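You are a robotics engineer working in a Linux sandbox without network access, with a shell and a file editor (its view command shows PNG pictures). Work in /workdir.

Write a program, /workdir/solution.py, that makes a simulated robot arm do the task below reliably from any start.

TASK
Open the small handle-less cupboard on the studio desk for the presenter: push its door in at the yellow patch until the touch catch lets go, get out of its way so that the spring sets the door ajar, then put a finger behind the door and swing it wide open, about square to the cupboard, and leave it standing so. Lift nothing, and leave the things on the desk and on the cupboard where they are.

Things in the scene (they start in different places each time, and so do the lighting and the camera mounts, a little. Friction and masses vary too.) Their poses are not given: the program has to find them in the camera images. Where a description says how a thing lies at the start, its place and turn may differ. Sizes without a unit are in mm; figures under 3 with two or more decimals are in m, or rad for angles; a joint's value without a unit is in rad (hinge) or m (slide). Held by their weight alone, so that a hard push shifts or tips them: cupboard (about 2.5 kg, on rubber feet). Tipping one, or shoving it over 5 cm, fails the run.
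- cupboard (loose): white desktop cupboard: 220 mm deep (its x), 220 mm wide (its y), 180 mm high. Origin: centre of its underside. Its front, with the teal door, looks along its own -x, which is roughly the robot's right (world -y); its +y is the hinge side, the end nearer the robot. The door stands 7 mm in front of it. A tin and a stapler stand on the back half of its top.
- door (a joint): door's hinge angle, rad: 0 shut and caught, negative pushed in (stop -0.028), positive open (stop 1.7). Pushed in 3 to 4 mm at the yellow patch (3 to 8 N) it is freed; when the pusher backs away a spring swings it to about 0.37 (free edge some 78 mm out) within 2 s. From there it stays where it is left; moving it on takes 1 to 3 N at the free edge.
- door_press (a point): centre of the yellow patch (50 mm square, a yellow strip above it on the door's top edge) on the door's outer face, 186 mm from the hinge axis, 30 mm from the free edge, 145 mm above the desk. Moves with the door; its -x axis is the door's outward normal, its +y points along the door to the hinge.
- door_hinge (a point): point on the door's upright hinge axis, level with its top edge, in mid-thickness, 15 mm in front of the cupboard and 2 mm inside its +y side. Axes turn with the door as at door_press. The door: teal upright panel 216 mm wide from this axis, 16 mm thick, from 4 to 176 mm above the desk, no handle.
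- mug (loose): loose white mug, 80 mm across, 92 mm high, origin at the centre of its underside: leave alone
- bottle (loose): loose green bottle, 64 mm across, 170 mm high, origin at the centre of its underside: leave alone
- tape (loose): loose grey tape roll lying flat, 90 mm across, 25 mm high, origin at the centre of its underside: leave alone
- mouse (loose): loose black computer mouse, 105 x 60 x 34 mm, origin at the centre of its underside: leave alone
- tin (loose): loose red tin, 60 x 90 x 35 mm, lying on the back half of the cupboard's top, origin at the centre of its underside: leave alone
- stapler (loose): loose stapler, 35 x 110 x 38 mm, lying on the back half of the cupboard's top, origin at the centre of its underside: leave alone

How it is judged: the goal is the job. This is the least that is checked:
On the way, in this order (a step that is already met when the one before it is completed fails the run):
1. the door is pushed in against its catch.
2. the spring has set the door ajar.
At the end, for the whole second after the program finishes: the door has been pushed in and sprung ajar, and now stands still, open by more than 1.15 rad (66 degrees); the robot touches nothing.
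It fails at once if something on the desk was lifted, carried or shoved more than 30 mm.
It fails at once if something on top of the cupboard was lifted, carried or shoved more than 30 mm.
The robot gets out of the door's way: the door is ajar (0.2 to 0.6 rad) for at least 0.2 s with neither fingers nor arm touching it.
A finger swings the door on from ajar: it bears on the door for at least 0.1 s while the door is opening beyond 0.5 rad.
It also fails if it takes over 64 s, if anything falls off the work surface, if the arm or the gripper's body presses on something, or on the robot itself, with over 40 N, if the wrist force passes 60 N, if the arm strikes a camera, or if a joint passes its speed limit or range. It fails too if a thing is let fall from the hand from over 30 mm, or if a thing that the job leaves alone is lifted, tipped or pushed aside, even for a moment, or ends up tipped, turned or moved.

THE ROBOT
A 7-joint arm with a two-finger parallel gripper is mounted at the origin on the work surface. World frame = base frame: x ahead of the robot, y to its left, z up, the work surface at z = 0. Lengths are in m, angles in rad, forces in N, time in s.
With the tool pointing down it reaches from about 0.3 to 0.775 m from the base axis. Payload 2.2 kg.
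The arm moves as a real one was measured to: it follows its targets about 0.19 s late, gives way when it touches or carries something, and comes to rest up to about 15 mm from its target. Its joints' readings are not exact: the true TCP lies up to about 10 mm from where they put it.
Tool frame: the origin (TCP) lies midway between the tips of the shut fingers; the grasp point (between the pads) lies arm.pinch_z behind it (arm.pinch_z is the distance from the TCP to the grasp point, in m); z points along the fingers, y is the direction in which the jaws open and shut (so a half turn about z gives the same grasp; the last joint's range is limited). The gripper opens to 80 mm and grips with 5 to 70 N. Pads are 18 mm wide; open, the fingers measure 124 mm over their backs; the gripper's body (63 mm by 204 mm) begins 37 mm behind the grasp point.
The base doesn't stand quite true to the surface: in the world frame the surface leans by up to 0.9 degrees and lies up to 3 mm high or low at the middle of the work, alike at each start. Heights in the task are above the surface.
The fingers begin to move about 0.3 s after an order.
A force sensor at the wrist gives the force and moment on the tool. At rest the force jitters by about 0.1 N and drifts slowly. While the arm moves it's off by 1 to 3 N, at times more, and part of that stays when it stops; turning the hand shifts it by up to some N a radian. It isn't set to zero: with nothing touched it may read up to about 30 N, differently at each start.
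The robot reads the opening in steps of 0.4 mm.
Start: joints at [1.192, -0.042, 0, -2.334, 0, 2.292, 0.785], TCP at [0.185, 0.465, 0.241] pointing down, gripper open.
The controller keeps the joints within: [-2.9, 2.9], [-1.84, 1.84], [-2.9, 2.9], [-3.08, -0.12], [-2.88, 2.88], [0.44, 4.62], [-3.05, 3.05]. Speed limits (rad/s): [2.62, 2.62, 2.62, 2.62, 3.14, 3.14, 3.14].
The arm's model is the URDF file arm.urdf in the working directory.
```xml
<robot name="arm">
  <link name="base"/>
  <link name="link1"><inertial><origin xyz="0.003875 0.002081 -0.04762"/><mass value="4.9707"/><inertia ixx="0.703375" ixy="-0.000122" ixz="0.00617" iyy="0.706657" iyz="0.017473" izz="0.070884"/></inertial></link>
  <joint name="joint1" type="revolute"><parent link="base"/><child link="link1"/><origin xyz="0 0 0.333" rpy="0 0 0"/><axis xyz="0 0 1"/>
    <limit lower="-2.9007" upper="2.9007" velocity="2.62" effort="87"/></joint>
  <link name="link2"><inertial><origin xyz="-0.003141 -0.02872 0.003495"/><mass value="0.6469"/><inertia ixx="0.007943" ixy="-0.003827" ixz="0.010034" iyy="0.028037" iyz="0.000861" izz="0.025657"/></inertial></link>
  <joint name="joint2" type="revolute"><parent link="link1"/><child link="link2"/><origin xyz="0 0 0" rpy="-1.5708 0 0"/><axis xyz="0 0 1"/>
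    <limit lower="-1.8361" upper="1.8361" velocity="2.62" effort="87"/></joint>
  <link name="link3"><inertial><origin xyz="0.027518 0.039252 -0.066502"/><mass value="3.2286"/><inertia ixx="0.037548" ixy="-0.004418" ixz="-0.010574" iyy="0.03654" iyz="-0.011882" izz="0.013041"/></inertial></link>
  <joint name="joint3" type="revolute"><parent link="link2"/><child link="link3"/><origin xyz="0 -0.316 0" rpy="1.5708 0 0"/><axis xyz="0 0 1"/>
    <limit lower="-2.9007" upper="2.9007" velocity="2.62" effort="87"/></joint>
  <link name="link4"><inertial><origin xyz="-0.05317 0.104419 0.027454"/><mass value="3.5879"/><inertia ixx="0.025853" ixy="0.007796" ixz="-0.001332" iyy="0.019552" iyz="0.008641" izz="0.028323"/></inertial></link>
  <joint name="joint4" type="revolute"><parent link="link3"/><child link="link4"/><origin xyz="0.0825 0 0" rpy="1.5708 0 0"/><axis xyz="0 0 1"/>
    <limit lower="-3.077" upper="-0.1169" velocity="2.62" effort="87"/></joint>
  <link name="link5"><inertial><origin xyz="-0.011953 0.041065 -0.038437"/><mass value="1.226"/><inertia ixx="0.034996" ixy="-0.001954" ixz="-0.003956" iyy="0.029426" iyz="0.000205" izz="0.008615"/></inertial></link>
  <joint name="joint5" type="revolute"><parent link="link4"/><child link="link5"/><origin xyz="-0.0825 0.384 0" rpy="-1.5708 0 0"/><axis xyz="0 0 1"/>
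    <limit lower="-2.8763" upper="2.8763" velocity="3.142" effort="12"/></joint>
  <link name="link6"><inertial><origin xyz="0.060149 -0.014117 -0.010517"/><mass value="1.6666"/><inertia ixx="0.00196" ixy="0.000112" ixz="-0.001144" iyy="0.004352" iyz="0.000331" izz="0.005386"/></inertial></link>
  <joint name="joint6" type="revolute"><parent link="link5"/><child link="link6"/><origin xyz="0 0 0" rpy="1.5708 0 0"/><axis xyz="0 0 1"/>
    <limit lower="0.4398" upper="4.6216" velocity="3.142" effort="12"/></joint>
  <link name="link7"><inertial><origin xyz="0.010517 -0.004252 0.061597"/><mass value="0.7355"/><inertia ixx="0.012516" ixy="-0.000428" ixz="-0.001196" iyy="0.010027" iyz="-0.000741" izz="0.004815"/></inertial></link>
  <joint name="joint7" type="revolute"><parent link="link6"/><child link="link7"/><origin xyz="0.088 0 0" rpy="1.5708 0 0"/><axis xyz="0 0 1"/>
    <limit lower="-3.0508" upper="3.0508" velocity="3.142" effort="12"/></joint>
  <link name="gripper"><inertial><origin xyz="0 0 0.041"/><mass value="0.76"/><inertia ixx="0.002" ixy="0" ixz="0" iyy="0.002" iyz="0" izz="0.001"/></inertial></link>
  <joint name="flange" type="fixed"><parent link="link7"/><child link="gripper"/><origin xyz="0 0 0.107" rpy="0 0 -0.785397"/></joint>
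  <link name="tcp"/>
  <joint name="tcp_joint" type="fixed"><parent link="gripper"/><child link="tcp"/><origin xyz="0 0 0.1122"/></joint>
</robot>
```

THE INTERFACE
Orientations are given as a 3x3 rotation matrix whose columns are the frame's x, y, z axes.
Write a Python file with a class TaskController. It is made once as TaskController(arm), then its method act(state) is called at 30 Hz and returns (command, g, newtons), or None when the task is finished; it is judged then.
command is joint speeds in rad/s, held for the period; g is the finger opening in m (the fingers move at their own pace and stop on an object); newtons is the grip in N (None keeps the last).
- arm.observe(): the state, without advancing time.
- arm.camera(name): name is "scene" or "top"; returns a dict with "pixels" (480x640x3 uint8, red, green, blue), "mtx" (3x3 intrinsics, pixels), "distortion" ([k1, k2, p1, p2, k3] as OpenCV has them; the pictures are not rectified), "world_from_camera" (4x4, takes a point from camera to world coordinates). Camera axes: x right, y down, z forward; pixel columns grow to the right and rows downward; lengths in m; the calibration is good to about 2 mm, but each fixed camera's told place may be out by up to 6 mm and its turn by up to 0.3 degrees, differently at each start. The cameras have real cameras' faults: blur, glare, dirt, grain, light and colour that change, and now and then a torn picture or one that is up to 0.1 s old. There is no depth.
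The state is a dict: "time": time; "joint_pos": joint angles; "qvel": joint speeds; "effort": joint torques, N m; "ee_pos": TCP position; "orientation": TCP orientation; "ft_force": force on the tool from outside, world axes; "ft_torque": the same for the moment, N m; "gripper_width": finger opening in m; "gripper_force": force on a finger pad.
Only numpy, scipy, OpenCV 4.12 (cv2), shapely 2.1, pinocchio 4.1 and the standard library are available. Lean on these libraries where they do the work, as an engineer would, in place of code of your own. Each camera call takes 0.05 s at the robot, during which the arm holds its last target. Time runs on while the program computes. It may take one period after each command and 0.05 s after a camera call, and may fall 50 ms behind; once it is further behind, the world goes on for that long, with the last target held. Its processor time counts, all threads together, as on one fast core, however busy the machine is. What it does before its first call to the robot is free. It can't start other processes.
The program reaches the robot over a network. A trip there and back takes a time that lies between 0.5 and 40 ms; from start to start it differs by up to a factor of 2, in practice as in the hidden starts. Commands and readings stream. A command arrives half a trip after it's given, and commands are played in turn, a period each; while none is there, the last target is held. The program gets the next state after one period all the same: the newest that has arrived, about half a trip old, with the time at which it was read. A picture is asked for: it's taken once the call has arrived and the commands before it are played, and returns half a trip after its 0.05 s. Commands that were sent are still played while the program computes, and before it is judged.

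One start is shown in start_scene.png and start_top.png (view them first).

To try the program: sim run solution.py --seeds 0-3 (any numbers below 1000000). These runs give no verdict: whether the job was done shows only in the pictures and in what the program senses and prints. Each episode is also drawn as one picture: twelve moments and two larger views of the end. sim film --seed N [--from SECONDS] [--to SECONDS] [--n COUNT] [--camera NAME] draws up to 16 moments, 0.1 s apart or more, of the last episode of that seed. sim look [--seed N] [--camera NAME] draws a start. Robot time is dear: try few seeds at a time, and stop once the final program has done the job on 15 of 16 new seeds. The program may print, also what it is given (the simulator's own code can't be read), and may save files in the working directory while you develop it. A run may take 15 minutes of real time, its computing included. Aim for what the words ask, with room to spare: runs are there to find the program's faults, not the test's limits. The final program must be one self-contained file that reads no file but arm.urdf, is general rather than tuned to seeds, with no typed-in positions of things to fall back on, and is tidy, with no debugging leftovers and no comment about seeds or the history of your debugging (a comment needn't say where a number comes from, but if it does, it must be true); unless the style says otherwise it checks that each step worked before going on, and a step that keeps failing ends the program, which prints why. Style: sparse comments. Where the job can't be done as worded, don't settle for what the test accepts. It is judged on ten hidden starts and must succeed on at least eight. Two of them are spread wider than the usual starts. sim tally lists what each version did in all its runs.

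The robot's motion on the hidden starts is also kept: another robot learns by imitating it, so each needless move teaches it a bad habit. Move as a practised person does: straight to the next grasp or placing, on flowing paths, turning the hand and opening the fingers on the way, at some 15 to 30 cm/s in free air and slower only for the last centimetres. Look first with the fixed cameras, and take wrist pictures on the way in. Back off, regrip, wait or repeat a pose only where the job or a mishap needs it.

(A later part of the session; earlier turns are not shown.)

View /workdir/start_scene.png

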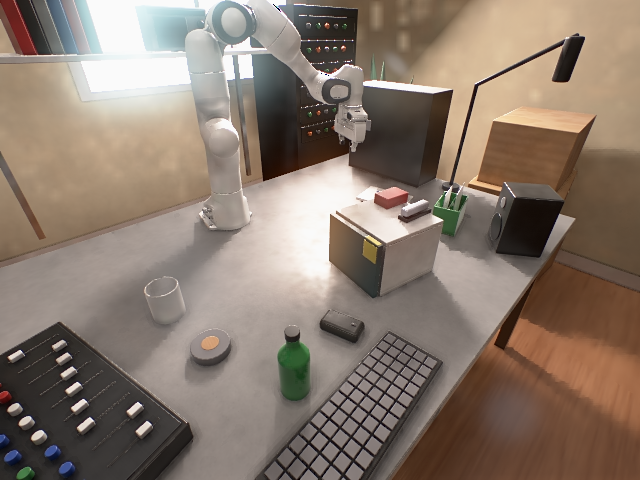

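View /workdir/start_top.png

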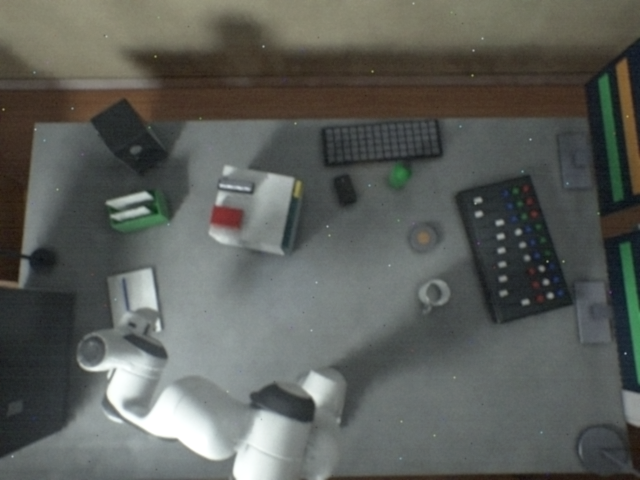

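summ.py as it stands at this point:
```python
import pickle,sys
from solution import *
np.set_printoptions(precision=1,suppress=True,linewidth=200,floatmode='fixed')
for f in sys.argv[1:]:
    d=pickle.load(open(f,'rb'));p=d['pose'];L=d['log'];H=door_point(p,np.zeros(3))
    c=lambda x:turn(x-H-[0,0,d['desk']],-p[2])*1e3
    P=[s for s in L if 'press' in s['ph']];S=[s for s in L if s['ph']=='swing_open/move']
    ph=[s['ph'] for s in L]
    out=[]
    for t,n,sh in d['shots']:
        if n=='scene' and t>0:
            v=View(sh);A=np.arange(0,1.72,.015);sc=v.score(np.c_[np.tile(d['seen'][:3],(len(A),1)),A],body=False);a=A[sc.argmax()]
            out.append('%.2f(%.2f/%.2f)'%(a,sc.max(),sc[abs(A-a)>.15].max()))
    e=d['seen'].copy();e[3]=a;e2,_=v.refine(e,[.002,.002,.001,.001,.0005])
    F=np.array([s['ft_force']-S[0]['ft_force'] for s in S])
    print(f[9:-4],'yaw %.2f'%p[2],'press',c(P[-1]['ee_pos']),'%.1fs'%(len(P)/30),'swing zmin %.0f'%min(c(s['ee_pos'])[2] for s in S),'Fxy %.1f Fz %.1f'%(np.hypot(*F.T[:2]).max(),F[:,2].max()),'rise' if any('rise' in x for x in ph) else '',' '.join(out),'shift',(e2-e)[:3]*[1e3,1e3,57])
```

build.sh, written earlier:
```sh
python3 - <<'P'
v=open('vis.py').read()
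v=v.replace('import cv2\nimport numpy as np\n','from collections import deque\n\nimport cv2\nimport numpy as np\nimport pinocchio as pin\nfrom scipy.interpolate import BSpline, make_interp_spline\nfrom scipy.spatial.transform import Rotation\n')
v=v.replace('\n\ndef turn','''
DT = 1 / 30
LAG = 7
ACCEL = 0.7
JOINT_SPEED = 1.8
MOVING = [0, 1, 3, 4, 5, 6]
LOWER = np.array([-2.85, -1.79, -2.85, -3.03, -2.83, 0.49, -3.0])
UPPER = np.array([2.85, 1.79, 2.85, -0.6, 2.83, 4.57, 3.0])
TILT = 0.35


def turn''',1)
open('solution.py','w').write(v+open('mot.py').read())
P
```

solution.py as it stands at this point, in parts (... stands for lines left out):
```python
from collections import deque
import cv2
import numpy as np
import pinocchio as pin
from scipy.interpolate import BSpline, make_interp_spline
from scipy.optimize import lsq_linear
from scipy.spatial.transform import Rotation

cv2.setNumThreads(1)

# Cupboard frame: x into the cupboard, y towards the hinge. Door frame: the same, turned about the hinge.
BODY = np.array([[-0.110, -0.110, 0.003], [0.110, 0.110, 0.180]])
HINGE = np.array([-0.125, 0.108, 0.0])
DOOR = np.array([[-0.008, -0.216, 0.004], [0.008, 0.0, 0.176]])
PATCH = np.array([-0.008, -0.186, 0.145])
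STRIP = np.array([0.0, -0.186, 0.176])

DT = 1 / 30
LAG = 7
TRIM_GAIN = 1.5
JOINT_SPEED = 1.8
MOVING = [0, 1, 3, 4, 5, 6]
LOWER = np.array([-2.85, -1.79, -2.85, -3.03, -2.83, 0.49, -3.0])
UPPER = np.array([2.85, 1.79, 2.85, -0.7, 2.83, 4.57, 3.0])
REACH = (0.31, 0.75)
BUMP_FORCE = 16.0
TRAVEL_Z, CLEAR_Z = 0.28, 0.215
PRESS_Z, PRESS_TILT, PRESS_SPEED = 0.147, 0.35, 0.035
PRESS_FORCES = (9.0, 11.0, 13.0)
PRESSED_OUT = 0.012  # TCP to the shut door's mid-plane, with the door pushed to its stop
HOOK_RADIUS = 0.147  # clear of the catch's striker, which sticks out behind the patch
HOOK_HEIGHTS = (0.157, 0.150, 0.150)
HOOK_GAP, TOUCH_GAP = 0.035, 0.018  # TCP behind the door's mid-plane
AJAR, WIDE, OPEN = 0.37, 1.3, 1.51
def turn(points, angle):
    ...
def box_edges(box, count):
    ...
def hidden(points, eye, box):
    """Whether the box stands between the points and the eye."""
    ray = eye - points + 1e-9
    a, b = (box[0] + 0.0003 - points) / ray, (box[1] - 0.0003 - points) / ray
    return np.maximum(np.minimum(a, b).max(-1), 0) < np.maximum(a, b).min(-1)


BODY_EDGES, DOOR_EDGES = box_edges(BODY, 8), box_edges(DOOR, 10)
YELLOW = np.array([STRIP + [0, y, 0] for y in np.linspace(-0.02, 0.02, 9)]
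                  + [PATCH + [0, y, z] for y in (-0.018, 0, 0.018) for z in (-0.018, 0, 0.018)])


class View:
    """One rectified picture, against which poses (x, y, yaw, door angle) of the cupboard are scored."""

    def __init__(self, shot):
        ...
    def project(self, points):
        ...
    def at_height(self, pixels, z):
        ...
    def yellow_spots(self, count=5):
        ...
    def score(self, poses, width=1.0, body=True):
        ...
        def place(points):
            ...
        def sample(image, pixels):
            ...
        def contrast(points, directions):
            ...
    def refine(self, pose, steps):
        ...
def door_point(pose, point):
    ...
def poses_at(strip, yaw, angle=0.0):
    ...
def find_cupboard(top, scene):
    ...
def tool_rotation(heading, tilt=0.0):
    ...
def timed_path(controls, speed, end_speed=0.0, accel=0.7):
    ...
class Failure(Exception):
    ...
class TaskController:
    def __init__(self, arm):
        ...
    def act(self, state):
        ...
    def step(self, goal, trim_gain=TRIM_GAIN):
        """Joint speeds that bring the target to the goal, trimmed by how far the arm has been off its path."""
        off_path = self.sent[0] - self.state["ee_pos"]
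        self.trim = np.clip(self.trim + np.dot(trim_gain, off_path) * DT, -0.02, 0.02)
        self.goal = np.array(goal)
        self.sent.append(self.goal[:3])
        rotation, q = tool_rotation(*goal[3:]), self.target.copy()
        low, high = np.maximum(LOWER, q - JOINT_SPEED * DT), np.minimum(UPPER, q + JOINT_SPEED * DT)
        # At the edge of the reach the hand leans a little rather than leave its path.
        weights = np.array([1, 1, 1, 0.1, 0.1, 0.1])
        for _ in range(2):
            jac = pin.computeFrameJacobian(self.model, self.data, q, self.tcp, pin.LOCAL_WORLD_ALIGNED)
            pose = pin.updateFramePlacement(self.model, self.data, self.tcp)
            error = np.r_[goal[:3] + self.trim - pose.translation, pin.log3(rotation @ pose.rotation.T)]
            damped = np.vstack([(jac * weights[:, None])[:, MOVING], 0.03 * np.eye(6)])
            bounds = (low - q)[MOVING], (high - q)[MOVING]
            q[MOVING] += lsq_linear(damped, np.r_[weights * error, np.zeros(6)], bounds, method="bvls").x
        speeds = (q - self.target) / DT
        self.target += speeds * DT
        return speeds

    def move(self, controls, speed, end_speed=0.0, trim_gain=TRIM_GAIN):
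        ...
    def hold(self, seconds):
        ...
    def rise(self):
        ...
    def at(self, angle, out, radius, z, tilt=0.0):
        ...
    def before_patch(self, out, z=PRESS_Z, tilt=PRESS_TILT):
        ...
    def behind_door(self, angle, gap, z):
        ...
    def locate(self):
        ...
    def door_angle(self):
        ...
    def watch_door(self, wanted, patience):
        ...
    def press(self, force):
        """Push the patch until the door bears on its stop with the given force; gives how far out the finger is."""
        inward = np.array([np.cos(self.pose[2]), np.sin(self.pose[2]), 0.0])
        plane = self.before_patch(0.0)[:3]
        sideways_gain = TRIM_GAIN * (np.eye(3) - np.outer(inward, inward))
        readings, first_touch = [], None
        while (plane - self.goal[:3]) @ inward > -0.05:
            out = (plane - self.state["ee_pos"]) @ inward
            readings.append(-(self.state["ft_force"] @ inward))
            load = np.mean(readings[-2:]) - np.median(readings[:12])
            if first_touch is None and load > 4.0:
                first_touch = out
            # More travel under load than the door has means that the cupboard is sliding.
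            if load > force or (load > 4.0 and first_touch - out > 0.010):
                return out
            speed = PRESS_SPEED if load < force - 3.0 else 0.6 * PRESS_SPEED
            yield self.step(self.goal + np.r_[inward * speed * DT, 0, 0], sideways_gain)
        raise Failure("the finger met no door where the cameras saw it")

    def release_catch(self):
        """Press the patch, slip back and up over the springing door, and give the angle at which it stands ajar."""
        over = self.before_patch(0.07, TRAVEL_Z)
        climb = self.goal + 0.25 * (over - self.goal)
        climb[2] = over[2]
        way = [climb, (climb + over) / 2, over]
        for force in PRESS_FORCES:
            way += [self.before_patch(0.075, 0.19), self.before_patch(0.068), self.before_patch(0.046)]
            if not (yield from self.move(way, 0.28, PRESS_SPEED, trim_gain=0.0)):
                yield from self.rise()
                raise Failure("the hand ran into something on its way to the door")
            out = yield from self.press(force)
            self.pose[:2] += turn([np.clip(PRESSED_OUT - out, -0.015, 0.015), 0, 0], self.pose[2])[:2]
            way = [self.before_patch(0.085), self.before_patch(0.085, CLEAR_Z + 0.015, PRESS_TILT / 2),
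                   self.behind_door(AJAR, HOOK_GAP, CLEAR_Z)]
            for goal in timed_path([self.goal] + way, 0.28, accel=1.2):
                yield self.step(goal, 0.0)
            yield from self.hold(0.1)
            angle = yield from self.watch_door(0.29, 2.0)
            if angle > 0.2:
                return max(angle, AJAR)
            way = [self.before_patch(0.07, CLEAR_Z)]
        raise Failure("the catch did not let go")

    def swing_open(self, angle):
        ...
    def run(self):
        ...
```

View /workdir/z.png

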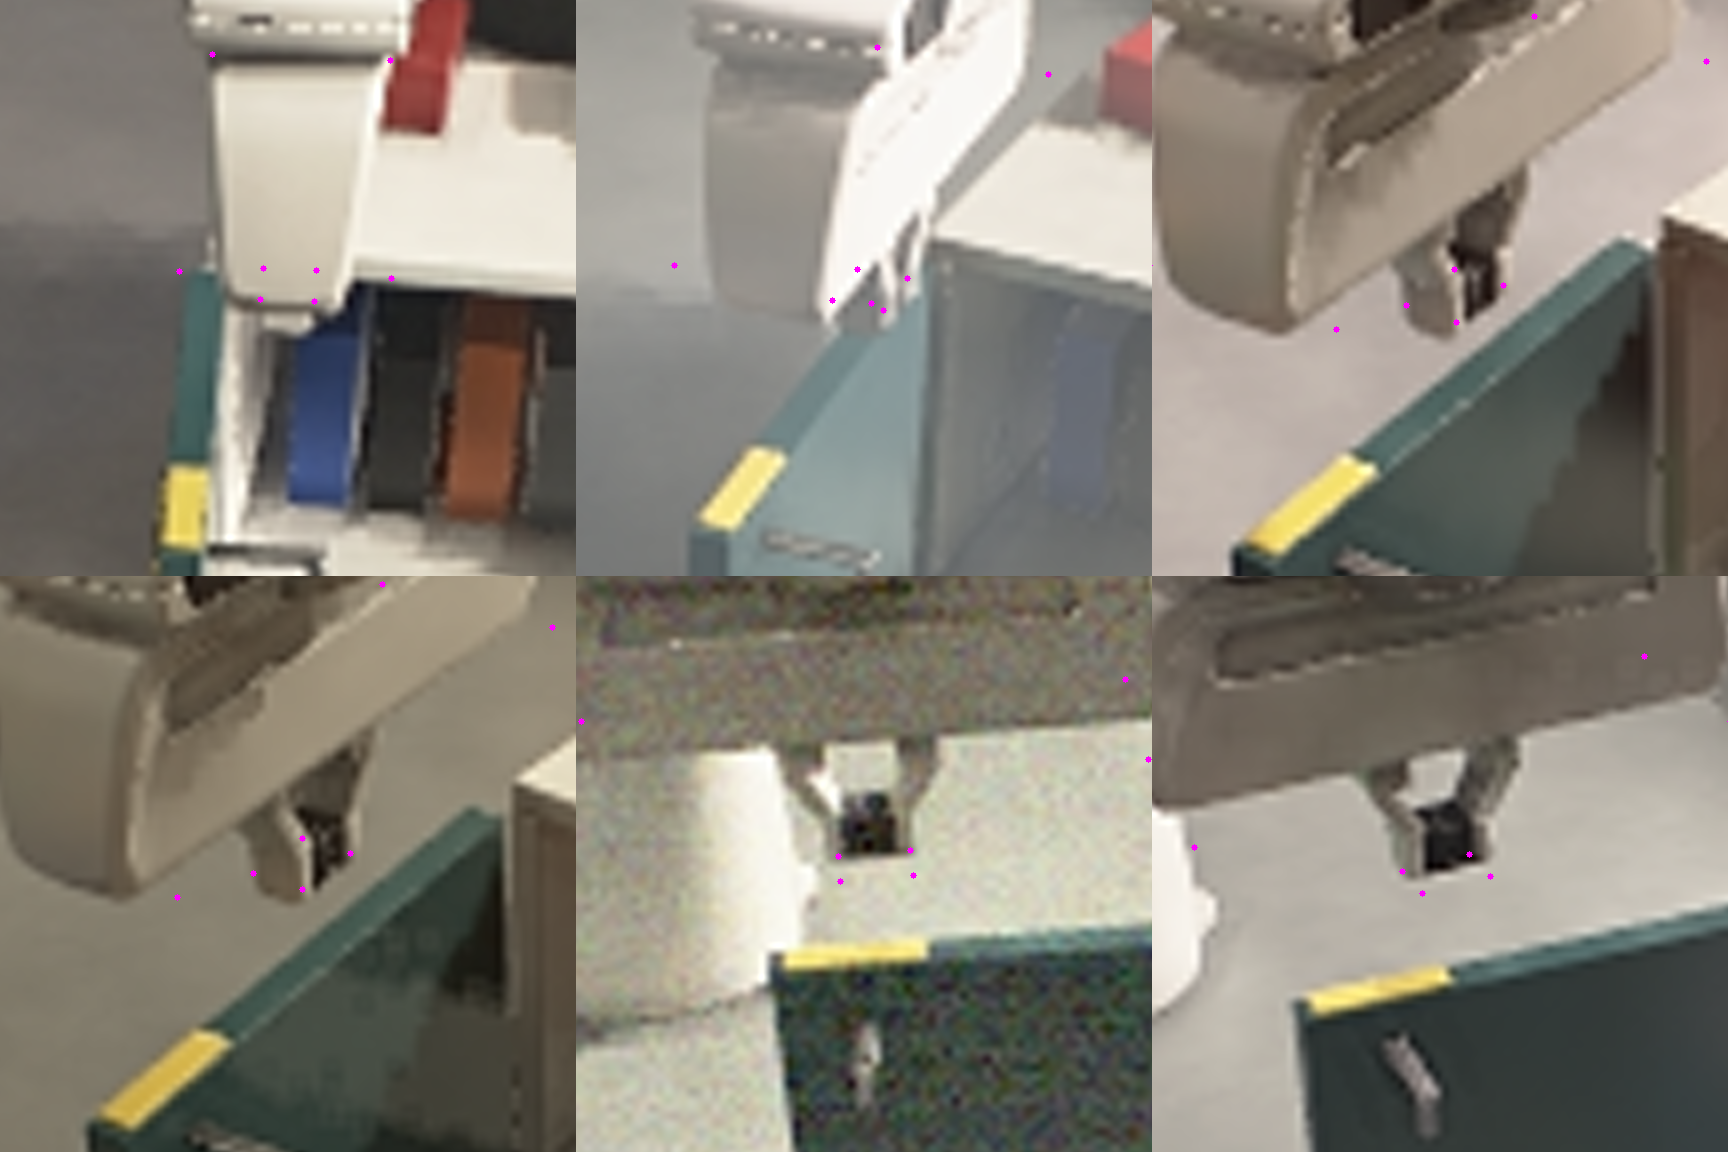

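```bash
cd /workdir; python3 - <<'E'
m=open('mot.py').read()
def R(a,b):
    global m
    assert a in m,a
    m=m.replace(a,b)
R('0, 0], sideways_gain)','0, 0], sideways_gain if load < 2.0 else 0.0)')
R('self.before_patch(0.068), self.before_patch(0.046)','self.before_patch(0.07), self.before_patch(0.048)')
R('-0.015, 0.015','-0.02, 0.02')
R('            self.pose[:2] +=',"            # The touch places the door better than the cameras do.\n            self.pose[:2] +=")
open('mot.py','w').write(m)
v=open('vis.py').read()
v=v.replace('''# Cupboard frame: x into the cupboard, y towards the hinge. Door frame: the same, turned about the hinge.
''','''# BODY and HINGE are in the cupboard's frame; DOOR, PATCH and STRIP in the door's, from the foot of the hinge.
''')
open('vis.py','w').write('"""Press a cupboard\'s touch catch, let the door spring ajar, and swing it open with a finger."""\n'+v)
E
sed -i 's/1.3, 1.51/1.3, 1.56/' build.sh; sh build.sh; cat solution.py wrap.txt > dev.py; cat solution.py; mv data/log* old; sim run dev.py --seeds 100-107 | grep -v -e printed -e drawn; python3 summ.py data/log*
```

```text
"""Press a cupboard's touch catch, let the door spring ajar, and swing it open with a finger."""
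from collections import deque

import cv2
import numpy as np
import pinocchio as pin
from scipy.interpolate import BSpline, make_interp_spline
from scipy.optimize import lsq_linear
from scipy.spatial.transform import Rotation

cv2.setNumThreads(1)

# BODY and HINGE are in the cupboard's frame; DOOR, PATCH and STRIP in the door's, from the foot of the hinge.
BODY = np.array([[-0.110, -0.110, 0.003], [0.110, 0.110, 0.180]])
HINGE = np.array([-0.125, 0.108, 0.0])
DOOR = np.array([[-0.008, -0.216, 0.004], [0.008, 0.0, 0.176]])
PATCH = np.array([-0.008, -0.186, 0.145])
STRIP = np.array([0.0, -0.186, 0.176])

DT = 1 / 30
LAG = 7
TRIM_GAIN = 1.5
JOINT_SPEED = 1.8
MOVING = [0, 1, 3, 4, 5, 6]
LOWER = np.array([-2.85, -1.79, -2.85, -3.03, -2.83, 0.49, -3.0])
UPPER = np.array([2.85, 1.79, 2.85, -0.7, 2.83, 4.57, 3.0])
REACH = (0.31, 0.75)
BUMP_FORCE = 16.0

TRAVEL_Z, CLEAR_Z = 0.28, 0.215
PRESS_Z, PRESS_TILT, PRESS_SPEED = 0.147, 0.35, 0.035
PRESS_FORCES = (9.0, 11.0, 13.0)
PRESSED_OUT = 0.012  # TCP to the shut door's mid-plane, with the door pushed to its stop
HOOK_RADIUS = 0.147  # clear of the catch's striker, which sticks out behind the patch
HOOK_HEIGHTS = (0.157, 0.150, 0.150)
HOOK_GAP, TOUCH_GAP = 0.035, 0.018  # TCP behind the door's mid-plane
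AJAR, WIDE, OPEN = 0.37, 1.3, 1.56


def turn(points, angle):
    """Points (..., 3) turned about z by angles that broadcast against them."""
    c, s = np.cos(angle), np.sin(angle)
    x, y, z = np.moveaxis(np.asarray(points), -1, 0)
    return np.stack(np.broadcast_arrays(c * x - s * y, s * x + c * y, z), -1)


def box_edges(box, count):
    """Sample points on the edges of a box, and the edges' directions."""
    points, directions = [], []
    for axis in range(3):
        length = box[1, axis] - box[0, axis]
        n = max(1, round(count * length / 0.2))
        for i, j in np.ndindex(2, 2):
            p = np.empty((n, 3))
            p[:, axis] = box[0, axis] + length * (np.arange(n) + 0.5) / n
            p[:, axis - 1], p[:, axis - 2] = box[i, axis - 1], box[j, axis - 2]
            points.append(p)
            directions.append(np.tile(np.eye(3)[axis], (n, 1)))
    return np.vstack(points), np.vstack(directions)


def hidden(points, eye, box):
    """Whether the box stands between the points and the eye."""
    ray = eye - points + 1e-9
    a, b = (box[0] + 0.0003 - points) / ray, (box[1] - 0.0003 - points) / ray
    return np.maximum(np.minimum(a, b).max(-1), 0) < np.maximum(a, b).min(-1)


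BODY_EDGES, DOOR_EDGES = box_edges(BODY, 8), box_edges(DOOR, 10)
YELLOW = np.array([STRIP + [0, y, 0] for y in np.linspace(-0.02, 0.02, 9)]
                  + [PATCH + [0, y, z] for y in (-0.018, 0, 0.018) for z in (-0.018, 0, 0.018)])


class View:
    """One rectified picture, against which poses (x, y, yaw, door angle) of the cupboard are scored."""

    def __init__(self, shot):
        self.mtx, pose = np.asarray(shot["mtx"]), np.asarray(shot["world_from_camera"])
        self.rot, self.eye = pose[:3, :3], pose[:3, 3]
        rgb = cv2.undistort(cv2.medianBlur(shot["pixels"], 3), self.mtx, np.asarray(shot["distortion"]))
        log = np.log(cv2.GaussianBlur(rgb.astype(np.float32), (0, 0), 0.8) + 15)
        r, g, b = cv2.split(log - np.median(log[120:360:4, 160:480:4], axis=(0, 1)))
        self.colour = cv2.merge([(r + g + b) / 3, r - g, (r + g) / 2 - b])
        self.yellow = np.minimum(r, g) - b - np.abs(r - g) / 2

    def project(self, points):
        p = (points - self.eye) @ (self.rot @ self.mtx.T)
        return (p[..., :2] / p[..., 2:]).astype(np.float32)

    def at_height(self, pixels, z):
        rays = np.c_[pixels, np.ones(len(pixels))] @ np.linalg.inv(self.mtx).T @ self.rot.T
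        return self.eye + rays * (z - self.eye[2]) / rays[:, 2:]

    def yellow_spots(self, count=5):
        """The yellowest spots within the arm's reach, placed at the height of the door's top."""
        yellow = np.maximum(self.yellow, 0)
        smooth = cv2.GaussianBlur(yellow, (0, 0), 2.0) - cv2.blur(yellow, (25, 25))
        v, u = np.nonzero((smooth == cv2.dilate(smooth, np.ones((21, 21)))) & (smooth > 0.02))
        spots = self.at_height(np.c_[u, v], STRIP[2])
        near = (spots[:, 0] > 0.2) & (np.hypot(spots[:, 0], spots[:, 1]) < 0.9)
        return spots[near][np.argsort(-smooth[v, u][near])[:count]]

    def score(self, poses, width=1.0, body=True):
        """Contrast across the visible edges plus yellowness of the patch and strip, for each pose."""
        yaw, angle = poses[:, 2:3], poses[:, 3:4]
        origin = np.c_[poses[:, :2], np.zeros(len(poses))][:, None]
        eye = turn(self.eye - origin, -yaw)

        def place(points):
            seen = ~(hidden(points, eye, BODY)
                     | hidden(turn(points - HINGE, angle), turn(eye - HINGE, angle), DOOR))
            return origin + turn(points, yaw), seen

        def sample(image, pixels):
            return cv2.remap(image, pixels, None, cv2.INTER_LINEAR, borderMode=cv2.BORDER_REPLICATE)

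        def contrast(points, directions):
            world, seen = place(points)
            pixels = self.project(world)
            along = self.project(world + 0.01 * turn(directions, yaw)) - pixels
            across = along[..., ::-1] * np.float32([width, -width]) / (np.linalg.norm(along, axis=-1, keepdims=True) + 1e-6)
            step = np.linalg.norm(sample(self.colour, pixels + across) - sample(self.colour, pixels - across), axis=-1)
            return (seen * step / (step + 0.15)).sum(1) / seen.sum(1)

        world, seen = place(HINGE + turn(YELLOW, -angle))
        yellow = np.tanh(sample(self.yellow, self.project(world)) / 0.4)
        total = 0.5 * (yellow * seen).sum(1) / np.maximum(seen.sum(1), 1)
        total += contrast(HINGE + turn(DOOR_EDGES[0], -angle), turn(DOOR_EDGES[1], -angle))
        return total + contrast(*BODY_EDGES) if body else total

    def refine(self, pose, steps):
        """Climb to the best pose nearby, moving and turning the cupboard about the yellow strip."""
        grid = np.array(list(np.ndindex(3, 3, 3))) - 1
        for step in steps:
            strip = door_point(pose, STRIP)
            poses = poses_at(strip[:2] + grid[:, :2] * step, pose[2] + grid[:, 2] * step * 5, pose[3])
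            scores = self.score(poses, width=max(1.0, 400 * step))
            pose = poses[scores.argmax()]
        return pose, scores.max()


def door_point(pose, point):
    return np.r_[pose[:2], 0] + turn(HINGE + turn(point, -pose[3]), pose[2])


def poses_at(strip, yaw, angle=0.0):
    """Cupboard poses that put the yellow strip at the given places."""
    centre = strip - turn(HINGE + turn(STRIP, -angle), yaw)[:, :2]
    return np.c_[centre, yaw, np.full(len(yaw), angle)]


def find_cupboard(top, scene):
    """The shut cupboard's pose as each camera sees it, and the worse of the two scores."""
    yaws = np.pi / 2 + np.radians(np.arange(-80, 81, 4))
    shifts = (np.array(list(np.ndindex(13, 13))) - 6) * 0.005
    steps = [0.004, 0.003, 0.002, 0.002, 0.001, 0.001, 0.0005]
    best = (None, None, 0.0)
    for first, second in ((top, scene), (scene, top)):
        spots = first.yellow_spots()
        if len(spots) == 0:
            continue
        poses = np.vstack([poses_at(spot[:2], yaws) for spot in spots])
        one, score_one = first.refine(poses[first.score(poses, 2.0).argmax()], [0.008, 0.006] + steps)
        poses = one + np.c_[shifts, np.zeros_like(shifts)]
        starts = poses[np.argsort(-second.score(poses, 1.5))[:4]]
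        two, score_two = max((second.refine(start, steps) for start in starts), key=lambda fit: fit[1])
        if min(score_one, score_two) > best[2]:
            best = ((one, two) if first is top else (two, one)) + (min(score_one, score_two),)
    return best


def tool_rotation(heading, tilt=0.0):
    """Fingers down with the hand's flat side facing the heading, their tips leaning that way by the tilt."""
    return Rotation.from_euler("ZY", [heading, -tilt]).as_matrix() @ np.diag([1.0, -1.0, -1.0])


def timed_path(controls, speed, end_speed=0.0, accel=0.7):
    """One (x, y, z, heading, tilt) per period along the B-spline of the control points."""
    controls = np.asarray(controls)
    degree = min(3, len(controls) - 1)
    knots = np.r_[np.zeros(degree), np.linspace(0, 1, len(controls) - degree + 1), np.ones(degree)]
    points = BSpline(knots, controls, degree)(np.linspace(0, 1, 300))
    moves = np.diff(points, axis=0) * [1, 1, 1, 0.18, 0.18]
    ds = np.linalg.norm(moves, axis=1) + 1e-9
    bend = np.linalg.norm(np.diff(moves / ds[:, None], axis=0), axis=1) / ds[1:]
    v = np.r_[0.0, np.minimum(speed, np.sqrt(accel / (bend + 1e-6))), end_speed]
    for i in range(len(ds)):
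        v[i + 1] = min(v[i + 1], np.sqrt(v[i] ** 2 + 2 * accel * ds[i]))
    for i in reversed(range(len(ds))):
        v[i] = min(v[i], np.sqrt(v[i + 1] ** 2 + 2 * accel * ds[i]))
    t = np.r_[0.0, np.cumsum(2 * ds / (v[1:] + v[:-1]))]
    return make_interp_spline(t, points, k=1)(np.linspace(0, t[-1], int(t[-1] / DT) + 2)[1:])


class Failure(Exception):
    pass


class TaskController:
    def __init__(self, arm):
        self.arm = arm
        self.model = pin.buildModelFromUrdf("arm.urdf")
        self.data = self.model.createData()
        self.tcp = self.model.getFrameId("tcp")
        self.state = arm.observe()
        self.target = np.array(self.state["joint_pos"])
        x_axis = np.asarray(self.state["orientation"])[:, 0]
        self.goal = np.r_[self.state["ee_pos"], np.arctan2(x_axis[1], x_axis[0]), 0.0]
        self.sent = deque([self.goal[:3]] * LAG, LAG)
        self.trim = np.zeros(3)
        self.steps = self.run()

    def act(self, state):
        self.state = state
        try:
            return next(self.steps), 0.0, 40.0
        except StopIteration:
            return None
        except Failure as why:
            print("Stopped:", why)
            return None

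    def step(self, goal, trim_gain=TRIM_GAIN):
        """Joint speeds that bring the target to the goal, trimmed by how far the arm has been off its path."""
        off_path = self.sent[0] - self.state["ee_pos"]
        self.trim = np.clip(self.trim + np.dot(trim_gain, off_path) * DT, -0.02, 0.02)
        self.goal = np.array(goal)
        self.sent.append(self.goal[:3])
        rotation, q = tool_rotation(*goal[3:]), self.target.copy()
        low, high = np.maximum(LOWER, q - JOINT_SPEED * DT), np.minimum(UPPER, q + JOINT_SPEED * DT)
        # At the edge of the reach the hand leans a little rather than leave its path.
        weights = np.array([1, 1, 1, 0.1, 0.1, 0.1])
        for _ in range(2):
            jac = pin.computeFrameJacobian(self.model, self.data, q, self.tcp, pin.LOCAL_WORLD_ALIGNED)
            pose = pin.updateFramePlacement(self.model, self.data, self.tcp)
            error = np.r_[goal[:3] + self.trim - pose.translation, pin.log3(rotation @ pose.rotation.T)]
            damped = np.vstack([(jac * weights[:, None])[:, MOVING], 0.03 * np.eye(6)])
            bounds = (low - q)[MOVING], (high - q)[MOVING]
            q[MOVING] += lsq_linear(damped, np.r_[weights * error, np.zeros(6)], bounds, method="bvls").x
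        speeds = (q - self.target) / DT
        self.target += speeds * DT
        return speeds

    def move(self, controls, speed, end_speed=0.0, trim_gain=TRIM_GAIN):
        """Follow a curve from the present goal; gives False if it was cut short by running into something."""
        free = np.array(self.state["ft_force"])
        for goal in timed_path([self.goal] + controls, speed, end_speed):
            if np.linalg.norm(self.state["ft_force"] - free) > BUMP_FORCE:
                return False
            yield self.step(goal, trim_gain)
        return True

    def hold(self, seconds):
        for _ in range(round(seconds / DT)):
            yield self.step(self.goal)

    def rise(self):
        """Give way to whatever was hit and go straight up."""
        here = np.r_[self.state["ee_pos"], self.goal[3:]]
        above = np.r_[here[:2], max(here[2] + 0.02, self.desk + CLEAR_Z), here[3:]]
        for goal in timed_path([self.goal, here, above], 0.2):
            yield self.step(goal, 0.0)

    def at(self, angle, out, radius, z, tilt=0.0):
        """A goal given from the door at an angle: out from its mid-plane, radius from the hinge, z above the desk."""
        pose = np.r_[self.pose[:3], angle]
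        return np.r_[door_point(pose, np.array([-out, -radius, z + self.desk])), pose[2] - angle, tilt]

    def before_patch(self, out, z=PRESS_Z, tilt=PRESS_TILT):
        return self.at(0.0, out, -PATCH[1], z, tilt)

    def behind_door(self, angle, gap, z):
        """A goal behind the door beside the striker, or nearer the hinge where that is out of reach."""
        goals = np.array([self.at(angle, -gap, radius, z) for radius in np.linspace(HOOK_RADIUS, 0.115, 33)])
        reach = np.hypot(goals[:, 0], goals[:, 1])
        return goals[np.abs(reach - np.clip(reach, *REACH)).argmin()]

    def locate(self):
        for _ in range(4):
            top, scene = View(self.arm.camera("top")), View(self.arm.camera("scene"))
            from_top, from_scene, score = find_cupboard(top, scene)
            if score > 0.85 and abs(from_top[2] - from_scene[2]) < 0.06:
                break
        else:
            raise Failure("the cupboard was not found in the pictures")
        self.seen = from_scene
        # The strip lies where the two lines of sight meet, drawn towards its known height.
        sights = [(door_point(pose, STRIP), view.eye) for pose, view in ((from_top, top), (from_scene, scene))]
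        across = [np.eye(3) - np.outer(p - eye, p - eye) / np.sum((p - eye) ** 2) for p, eye in sights]
        level = np.diag([0.0, 0.0, 0.5])
        strip = np.linalg.solve(sum(across) + level, sum(a @ p for a, (p, _) in zip(across, sights)) + level @ STRIP)
        self.desk = strip[2] - STRIP[2]
        self.pose = poses_at(strip[:2], np.array([(from_top[2] + 2 * from_scene[2]) / 3]))[0]

    def door_angle(self):
        angles = np.arange(0.0, 1.72, 0.015)
        poses = np.c_[np.tile(self.seen[:3], (len(angles), 1)), angles]
        return angles[View(self.arm.camera("scene")).score(poses, body=False).argmax()]

    def watch_door(self, wanted, patience):
        """The door's angle as soon as it is seen past the wanted one, else its angle when patience runs out."""
        deadline = self.state["time"] + patience
        angles = [self.door_angle()]
        while angles[-1] < wanted:
            if self.state["time"] > deadline:
                return np.median(angles[-3:])
            yield from self.hold(0.1)
            angles.append(self.door_angle())
        return angles[-1]

    def press(self, force):
        """Push the patch until the door bears on its stop with the given force; gives how far out the finger is."""
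        inward = np.array([np.cos(self.pose[2]), np.sin(self.pose[2]), 0.0])
        plane = self.before_patch(0.0)[:3]
        sideways_gain = TRIM_GAIN * (np.eye(3) - np.outer(inward, inward))
        readings, first_touch = [], None
        while (plane - self.goal[:3]) @ inward > -0.05:
            out = (plane - self.state["ee_pos"]) @ inward
            readings.append(-(self.state["ft_force"] @ inward))
            load = np.mean(readings[-2:]) - np.median(readings[:12])
            if first_touch is None and load > 4.0:
                first_touch = out
            # More travel under load than the door has means that the cupboard is sliding.
            if load > force or (load > 4.0 and first_touch - out > 0.010):
                return out
            speed = PRESS_SPEED if load < force - 3.0 else 0.6 * PRESS_SPEED
            yield self.step(self.goal + np.r_[inward * speed * DT, 0, 0], sideways_gain if load < 2.0 else 0.0)
        raise Failure("the finger met no door where the cameras saw it")

    def release_catch(self):
        """Press the patch, slip back and up over the springing door, and give the angle at which it stands ajar."""
        over = self.before_patch(0.07, TRAVEL_Z)
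        climb = self.goal + 0.25 * (over - self.goal)
        climb[2] = over[2]
        way = [climb, (climb + over) / 2, over]
        for force in PRESS_FORCES:
            way += [self.before_patch(0.075, 0.19), self.before_patch(0.07), self.before_patch(0.048)]
            if not (yield from self.move(way, 0.28, PRESS_SPEED, trim_gain=0.0)):
                yield from self.rise()
                raise Failure("the hand ran into something on its way to the door")
            out = yield from self.press(force)
            # The touch places the door better than the cameras do.
            self.pose[:2] += turn([np.clip(PRESSED_OUT - out, -0.02, 0.02), 0, 0], self.pose[2])[:2]
            way = [self.before_patch(0.085), self.before_patch(0.085, CLEAR_Z + 0.015, PRESS_TILT / 2),
                   self.behind_door(AJAR, HOOK_GAP, CLEAR_Z)]
            for goal in timed_path([self.goal] + way, 0.28, accel=1.2):
                yield self.step(goal, 0.0)
            yield from self.hold(0.1)
            angle = yield from self.watch_door(0.29, 2.0)
            if angle > 0.2:
                return max(angle, AJAR)
            way = [self.before_patch(0.07, CLEAR_Z)]
        raise Failure("the catch did not let go")

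    def swing_open(self, angle):
        """Drop the fingers behind the door, sweep it round to square and lift them out."""
        for attempt, z in enumerate(HOOK_HEIGHTS):
            if attempt:
                yield from self.move([self.behind_door(angle, HOOK_GAP, CLEAR_Z)], 0.25)
            way = [self.behind_door(angle, HOOK_GAP, height) for height in (z + 0.015, z)]
            way += [self.behind_door(a, TOUCH_GAP, z) for a in np.linspace(angle, OPEN, 8)]
            if (yield from self.move(way, 0.22)):
                yield from self.move([self.behind_door(OPEN, HOOK_GAP, height) for height in (z, CLEAR_Z + 0.02)], 0.22)
            else:
                yield from self.rise()
            yield from self.hold(0.2)
            angle = yield from self.watch_door(WIDE, 0.5)
            if angle >= WIDE:
                return
            if angle < 0.2:
                raise Failure("the door has fallen shut again")
        raise Failure(f"the door would not swing past {angle:.2f} rad")

    def run(self):
        self.locate()
        angle = yield from self.release_catch()
        yield from self.swing_open(angle)
seed 100: ran (10.69 s, 0.18 s of it while the program computed)
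  peaks (forces smoothed over 0.04 s; joint_speed as a share of its limit): {'wrist_N': 10.52, 'joint_speed': 0.56}
    log_13932_14333.pkl [0.55318349 0.21357568 1.52514982 0.        ] 0.0030346710991109582
seed 101: ran (10.97 s, 0.18 s of it while the program computed)
  peaks (forces smoothed over 0.04 s; joint_speed as a share of its limit): {'wrist_N': 9.01, 'joint_speed': 0.51}
    log_13932_14336.pkl [0.58643489 0.08514912 1.58079633 0.        ] 0.00038797746596594407
seed 102: ran (10.77 s, 0.19 s of it while the program computed)
  peaks (forces smoothed over 0.04 s; joint_speed as a share of its limit): {'wrist_N': 8.34, 'joint_speed': 0.51}
    log_13932_14334.pkl [0.44356777 0.2094954  1.99134201 0.        ] 0.0033584342192341243
seed 103: ran (10.85 s, 0.18 s of it while the program computed)
  peaks (forces smoothed over 0.04 s; joint_speed as a share of its limit): {'wrist_N': 10.17, 'joint_speed': 0.43}
    log_13932_14335.pkl [0.55882711 0.12724589 1.99384201 0.        ] -0.004967905080505403
seed 104: ran (10.23 s, 0.18 s of it while the program computed)
  peaks (forces smoothed over 0.04 s; joint_speed as a share of its limit): {'wrist_N': 9.42, 'joint_speed': 0.56}
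    log_13941_15161.pkl [0.50371829 0.28760498 1.72958933 0.        ] -0.0037840254560638775
seed 105: ran (10.41 s, 0.19 s of it while the program computed)
  peaks (forces smoothed over 0.04 s; joint_speed as a share of its limit): {'wrist_N': 9.66, 'joint_speed': 0.49}
    log_13941_15164.pkl [0.49504471 0.32606598 2.04634201 0.        ] 0.004748733351741502
seed 106: ran (11.3 s, 0.19 s of it while the program computed)
  peaks (forces smoothed over 0.04 s; joint_speed as a share of its limit): {'wrist_N': 9.99, 'joint_speed': 0.44}
    log_13941_15167.pkl [0.57448372 0.0603428  1.7969025  0.        ] 0.0025431893489019086
seed 107: ran (10.97 s, 0.18 s of it while the program computed)
  peaks (forces smoothed over 0.04 s; joint_speed as a share of its limit): {'wrist_N': 8.65, 'joint_speed': 0.55}
    log_13941_15170.pkl [0.56746957 0.17974971 1.51848316 0.        ] -0.0014649102334254038
8 run
13932_14333 yaw 1.53 press [ -12.0 -184.9  149.5] 1.8s swing zmin 152 Fxy 6.1 Fz 1.0  0.36(0.71/0.29) 1.57(0.95/0.39) shift [ 0.2 -3.6  0.4]
13932_14334 yaw 1.99 press [ -12.7 -189.1  146.5] 1.9s swing zmin 153 Fxy 5.2 Fz 3.9  0.30(1.06/0.66) 1.53(1.03/0.45) shift [-3.6  4.8  0.3]
13932_14335 yaw 1.99 press [ -12.0 -188.4  147.1] 1.5s swing zmin 153 Fxy 4.3 Fz 2.4  0.36(0.98/0.53) 1.51(0.94/0.46) shift [-1.2  2.1 -0.1]
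13932_14336 yaw 1.58 press [ -12.0 -190.0  146.2] 1.6s swing zmin 152 Fxy 5.6 Fz 2.0  0.34(1.04/0.40) 1.51(1.01/0.34) shift [ 0.5 -1.0  0.0]
13941_15161 yaw 1.73 press [ -12.0 -185.8  148.6] 1.5s swing zmin 152 Fxy 5.4 Fz 1.4  0.34(0.97/0.46) 1.56(0.96/0.39) shift [-0.7  1.4 -0.1]
13941_15164 yaw 2.05 press [ -12.0 -189.4  146.4] 1.7s swing zmin 153 Fxy 7.1 Fz 2.3  0.36(1.03/0.63) 1.56(0.93/0.48) shift [0.5 1.5 0.0]
13941_15167 yaw 1.80 press [ -12.0 -187.5  147.0] 1.8s swing zmin 153 Fxy 4.7 Fz 1.4  0.36(1.07/0.52) 1.54(1.04/0.44) shift [-1.3  1.1  0.1]
13941_15170 yaw 1.52 press [ -12.3 -186.4  148.8] 1.9s swing zmin 152 Fxy 4.8 Fz 0.9  0.34(0.76/0.47) 1.53(0.97/0.49) shift [-1.8 -0.6  0.4]
```

```bash
cd /workdir; cat > df.py <<'E'
import pickle,glob,sys
from solution import *
ims=[]
for f in sorted(glob.glob('data/log*')):
    d=pickle.load(open(f,'rb'));S=[s[2] for s in d['shots'] if s[1]=='scene']
    a,b=[cv2.cvtColor(s['pixels'],cv2.COLOR_RGB2GRAY) for s in (S[0],S[-1])]
    b=np.clip(b*(np.median(a)/np.median(b)),0,255).astype(np.uint8)
    ims.append(cv2.resize(np.dstack([a,a,b])[130:430,170:490],None,fx=1.5,fy=1.5))
cv2.imwrite('z.png',np.vstack([np.hstack(ims[:4]),np.hstack(ims[4:8])]))
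E
python3 df.py; mv data/log* old; sed 's/^PRESS_FORCES = .*/PRESS_FORCES = (2.2, 11.0, 13.0)/; s/^HOOK_HEIGHTS = .*/HOOK_HEIGHTS = (0.195, 0.150, 0.150)/' dev.py > fault.py; sim run fault.py --seeds 106; python3 summ.py data/log*
```

View /workdir/z.png

```text
seed 106: ran (23.02 s, 0.19 s of it while the program computed)
  peaks (forces smoothed over 0.04 s; joint_speed as a share of its limit): {'wrist_N': 9.93, 'joint_speed': 0.45}
  printed:
    log_13984_20799.pkl [0.57330888 0.06544992 1.7969025  0.        ] 0.0025431893489019086
seed 106 drawn, picture: /workdir/pics/film_34_106.png
1 run
13984_20799 yaw 1.80 press [ -12.9 -187.7  147.2] 4.1s swing zmin 146 Fxy 6.9 Fz 2.3  0.00(1.09/0.53) 0.00(1.12/0.53) 0.00(1.12/0.53) 0.00(1.12/0.53) 0.00(1.08/0.51) 0.00(1.09/0.52) 0.00(1.13/0.53) 0.00(1.09/0.52) 0.00(1.09/0.51) 0.00(1.12/0.54) 0.00(1.13/0.53) 0.00(1.12/0.53) 0.00(1.10/0.52) 0.00(1.09/0.52) 0.00(1.14/0.54) 0.32(1.02/0.52) 0.33(0.99/0.47) 0.33(1.01/0.48) 0.33(1.02/0.48) 0.33(0.96/0.46) 0.33(0.97/0.45) 1.53(0.94/0.36) shift [-2.9  5.9 -0.3]
```

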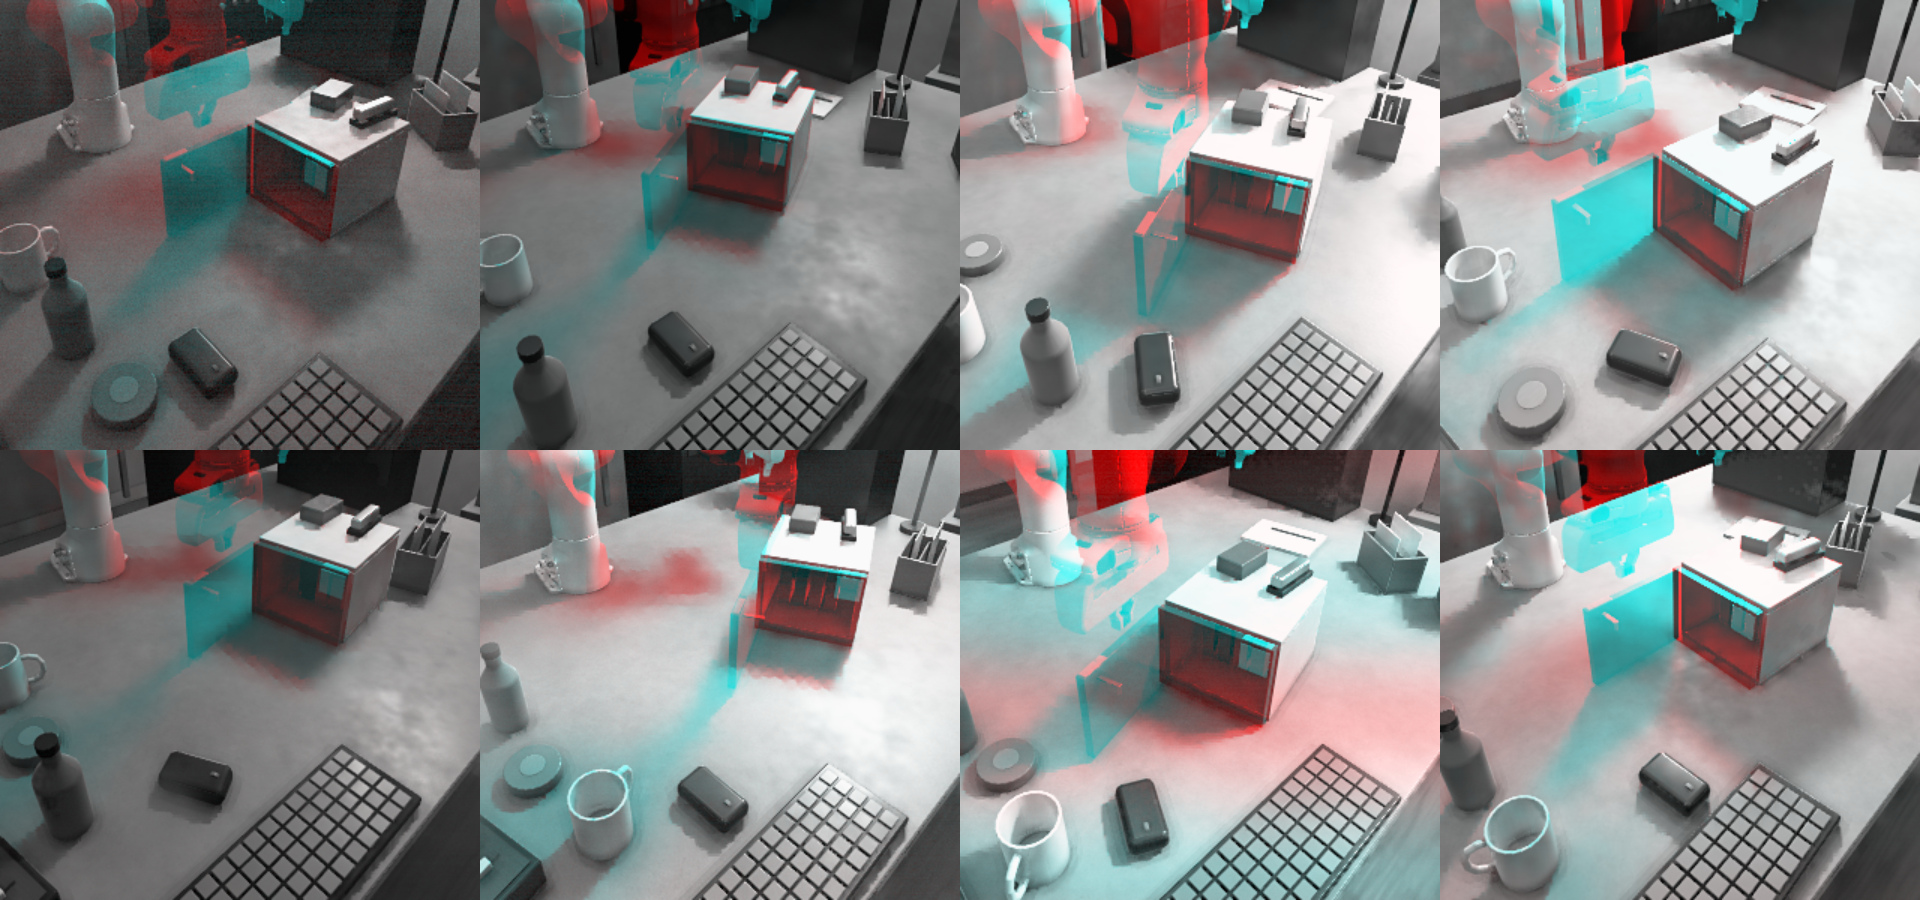

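```bash
cd /workdir; cat > fp.py <<'E'
import pickle,glob,sys
from solution import *
fs=sys.argv[1:]
im=np.full((1200,1800,3),255,np.uint8)
for k,f in enumerate(fs[:16]):
    d=pickle.load(open(f,'rb'));L=d['log'];p=d['pose'];n=turn([1.,0,0],p[2])
    I=[i for i,s in enumerate(L) if 'press' in s['ph']];j=I[-1];i=j
    while i-1 in I:i-=1
    x=np.array([s['ee_pos']@n for s in L[i:j+12]])*1e3;F=np.array([-s['ft_force']@n for s in L[i:j+12]]);F-=np.median(F[:12]);x-=x[j-i]
    x0,y0=(k%4)*450+380,(k//4)*300+260
    for a in range(-24,5,2):cv2.line(im,(x0+a*15,y0),(x0+a*15,y0-240),(225,)*3)
    for a in range(0,13,2):cv2.line(im,(x0-360,y0-a*20),(x0+60,y0-a*20),(225,)*3 if a%4 else (160,)*3)
    P=np.c_[x0+x*15,y0-F*20].astype(np.int32);ok=x>-24
    cv2.polylines(im,[P[ok]],False,(255,0,0))
    for m,q in enumerate(P):
        if ok[m]:cv2.circle(im,tuple(q.tolist()),2,(0,0,255) if m<=j-i else (0,160,0),-1)
    cv2.putText(im,f[-15:-4],(x0-360,y0-220),0,.5,(0,0,0))
cv2.imwrite('z.png',im)
E
python3 fp.py old/log_139* old/log_13868* old/log_13773* old/log_13633* data/log*
```

View /workdir/z.png

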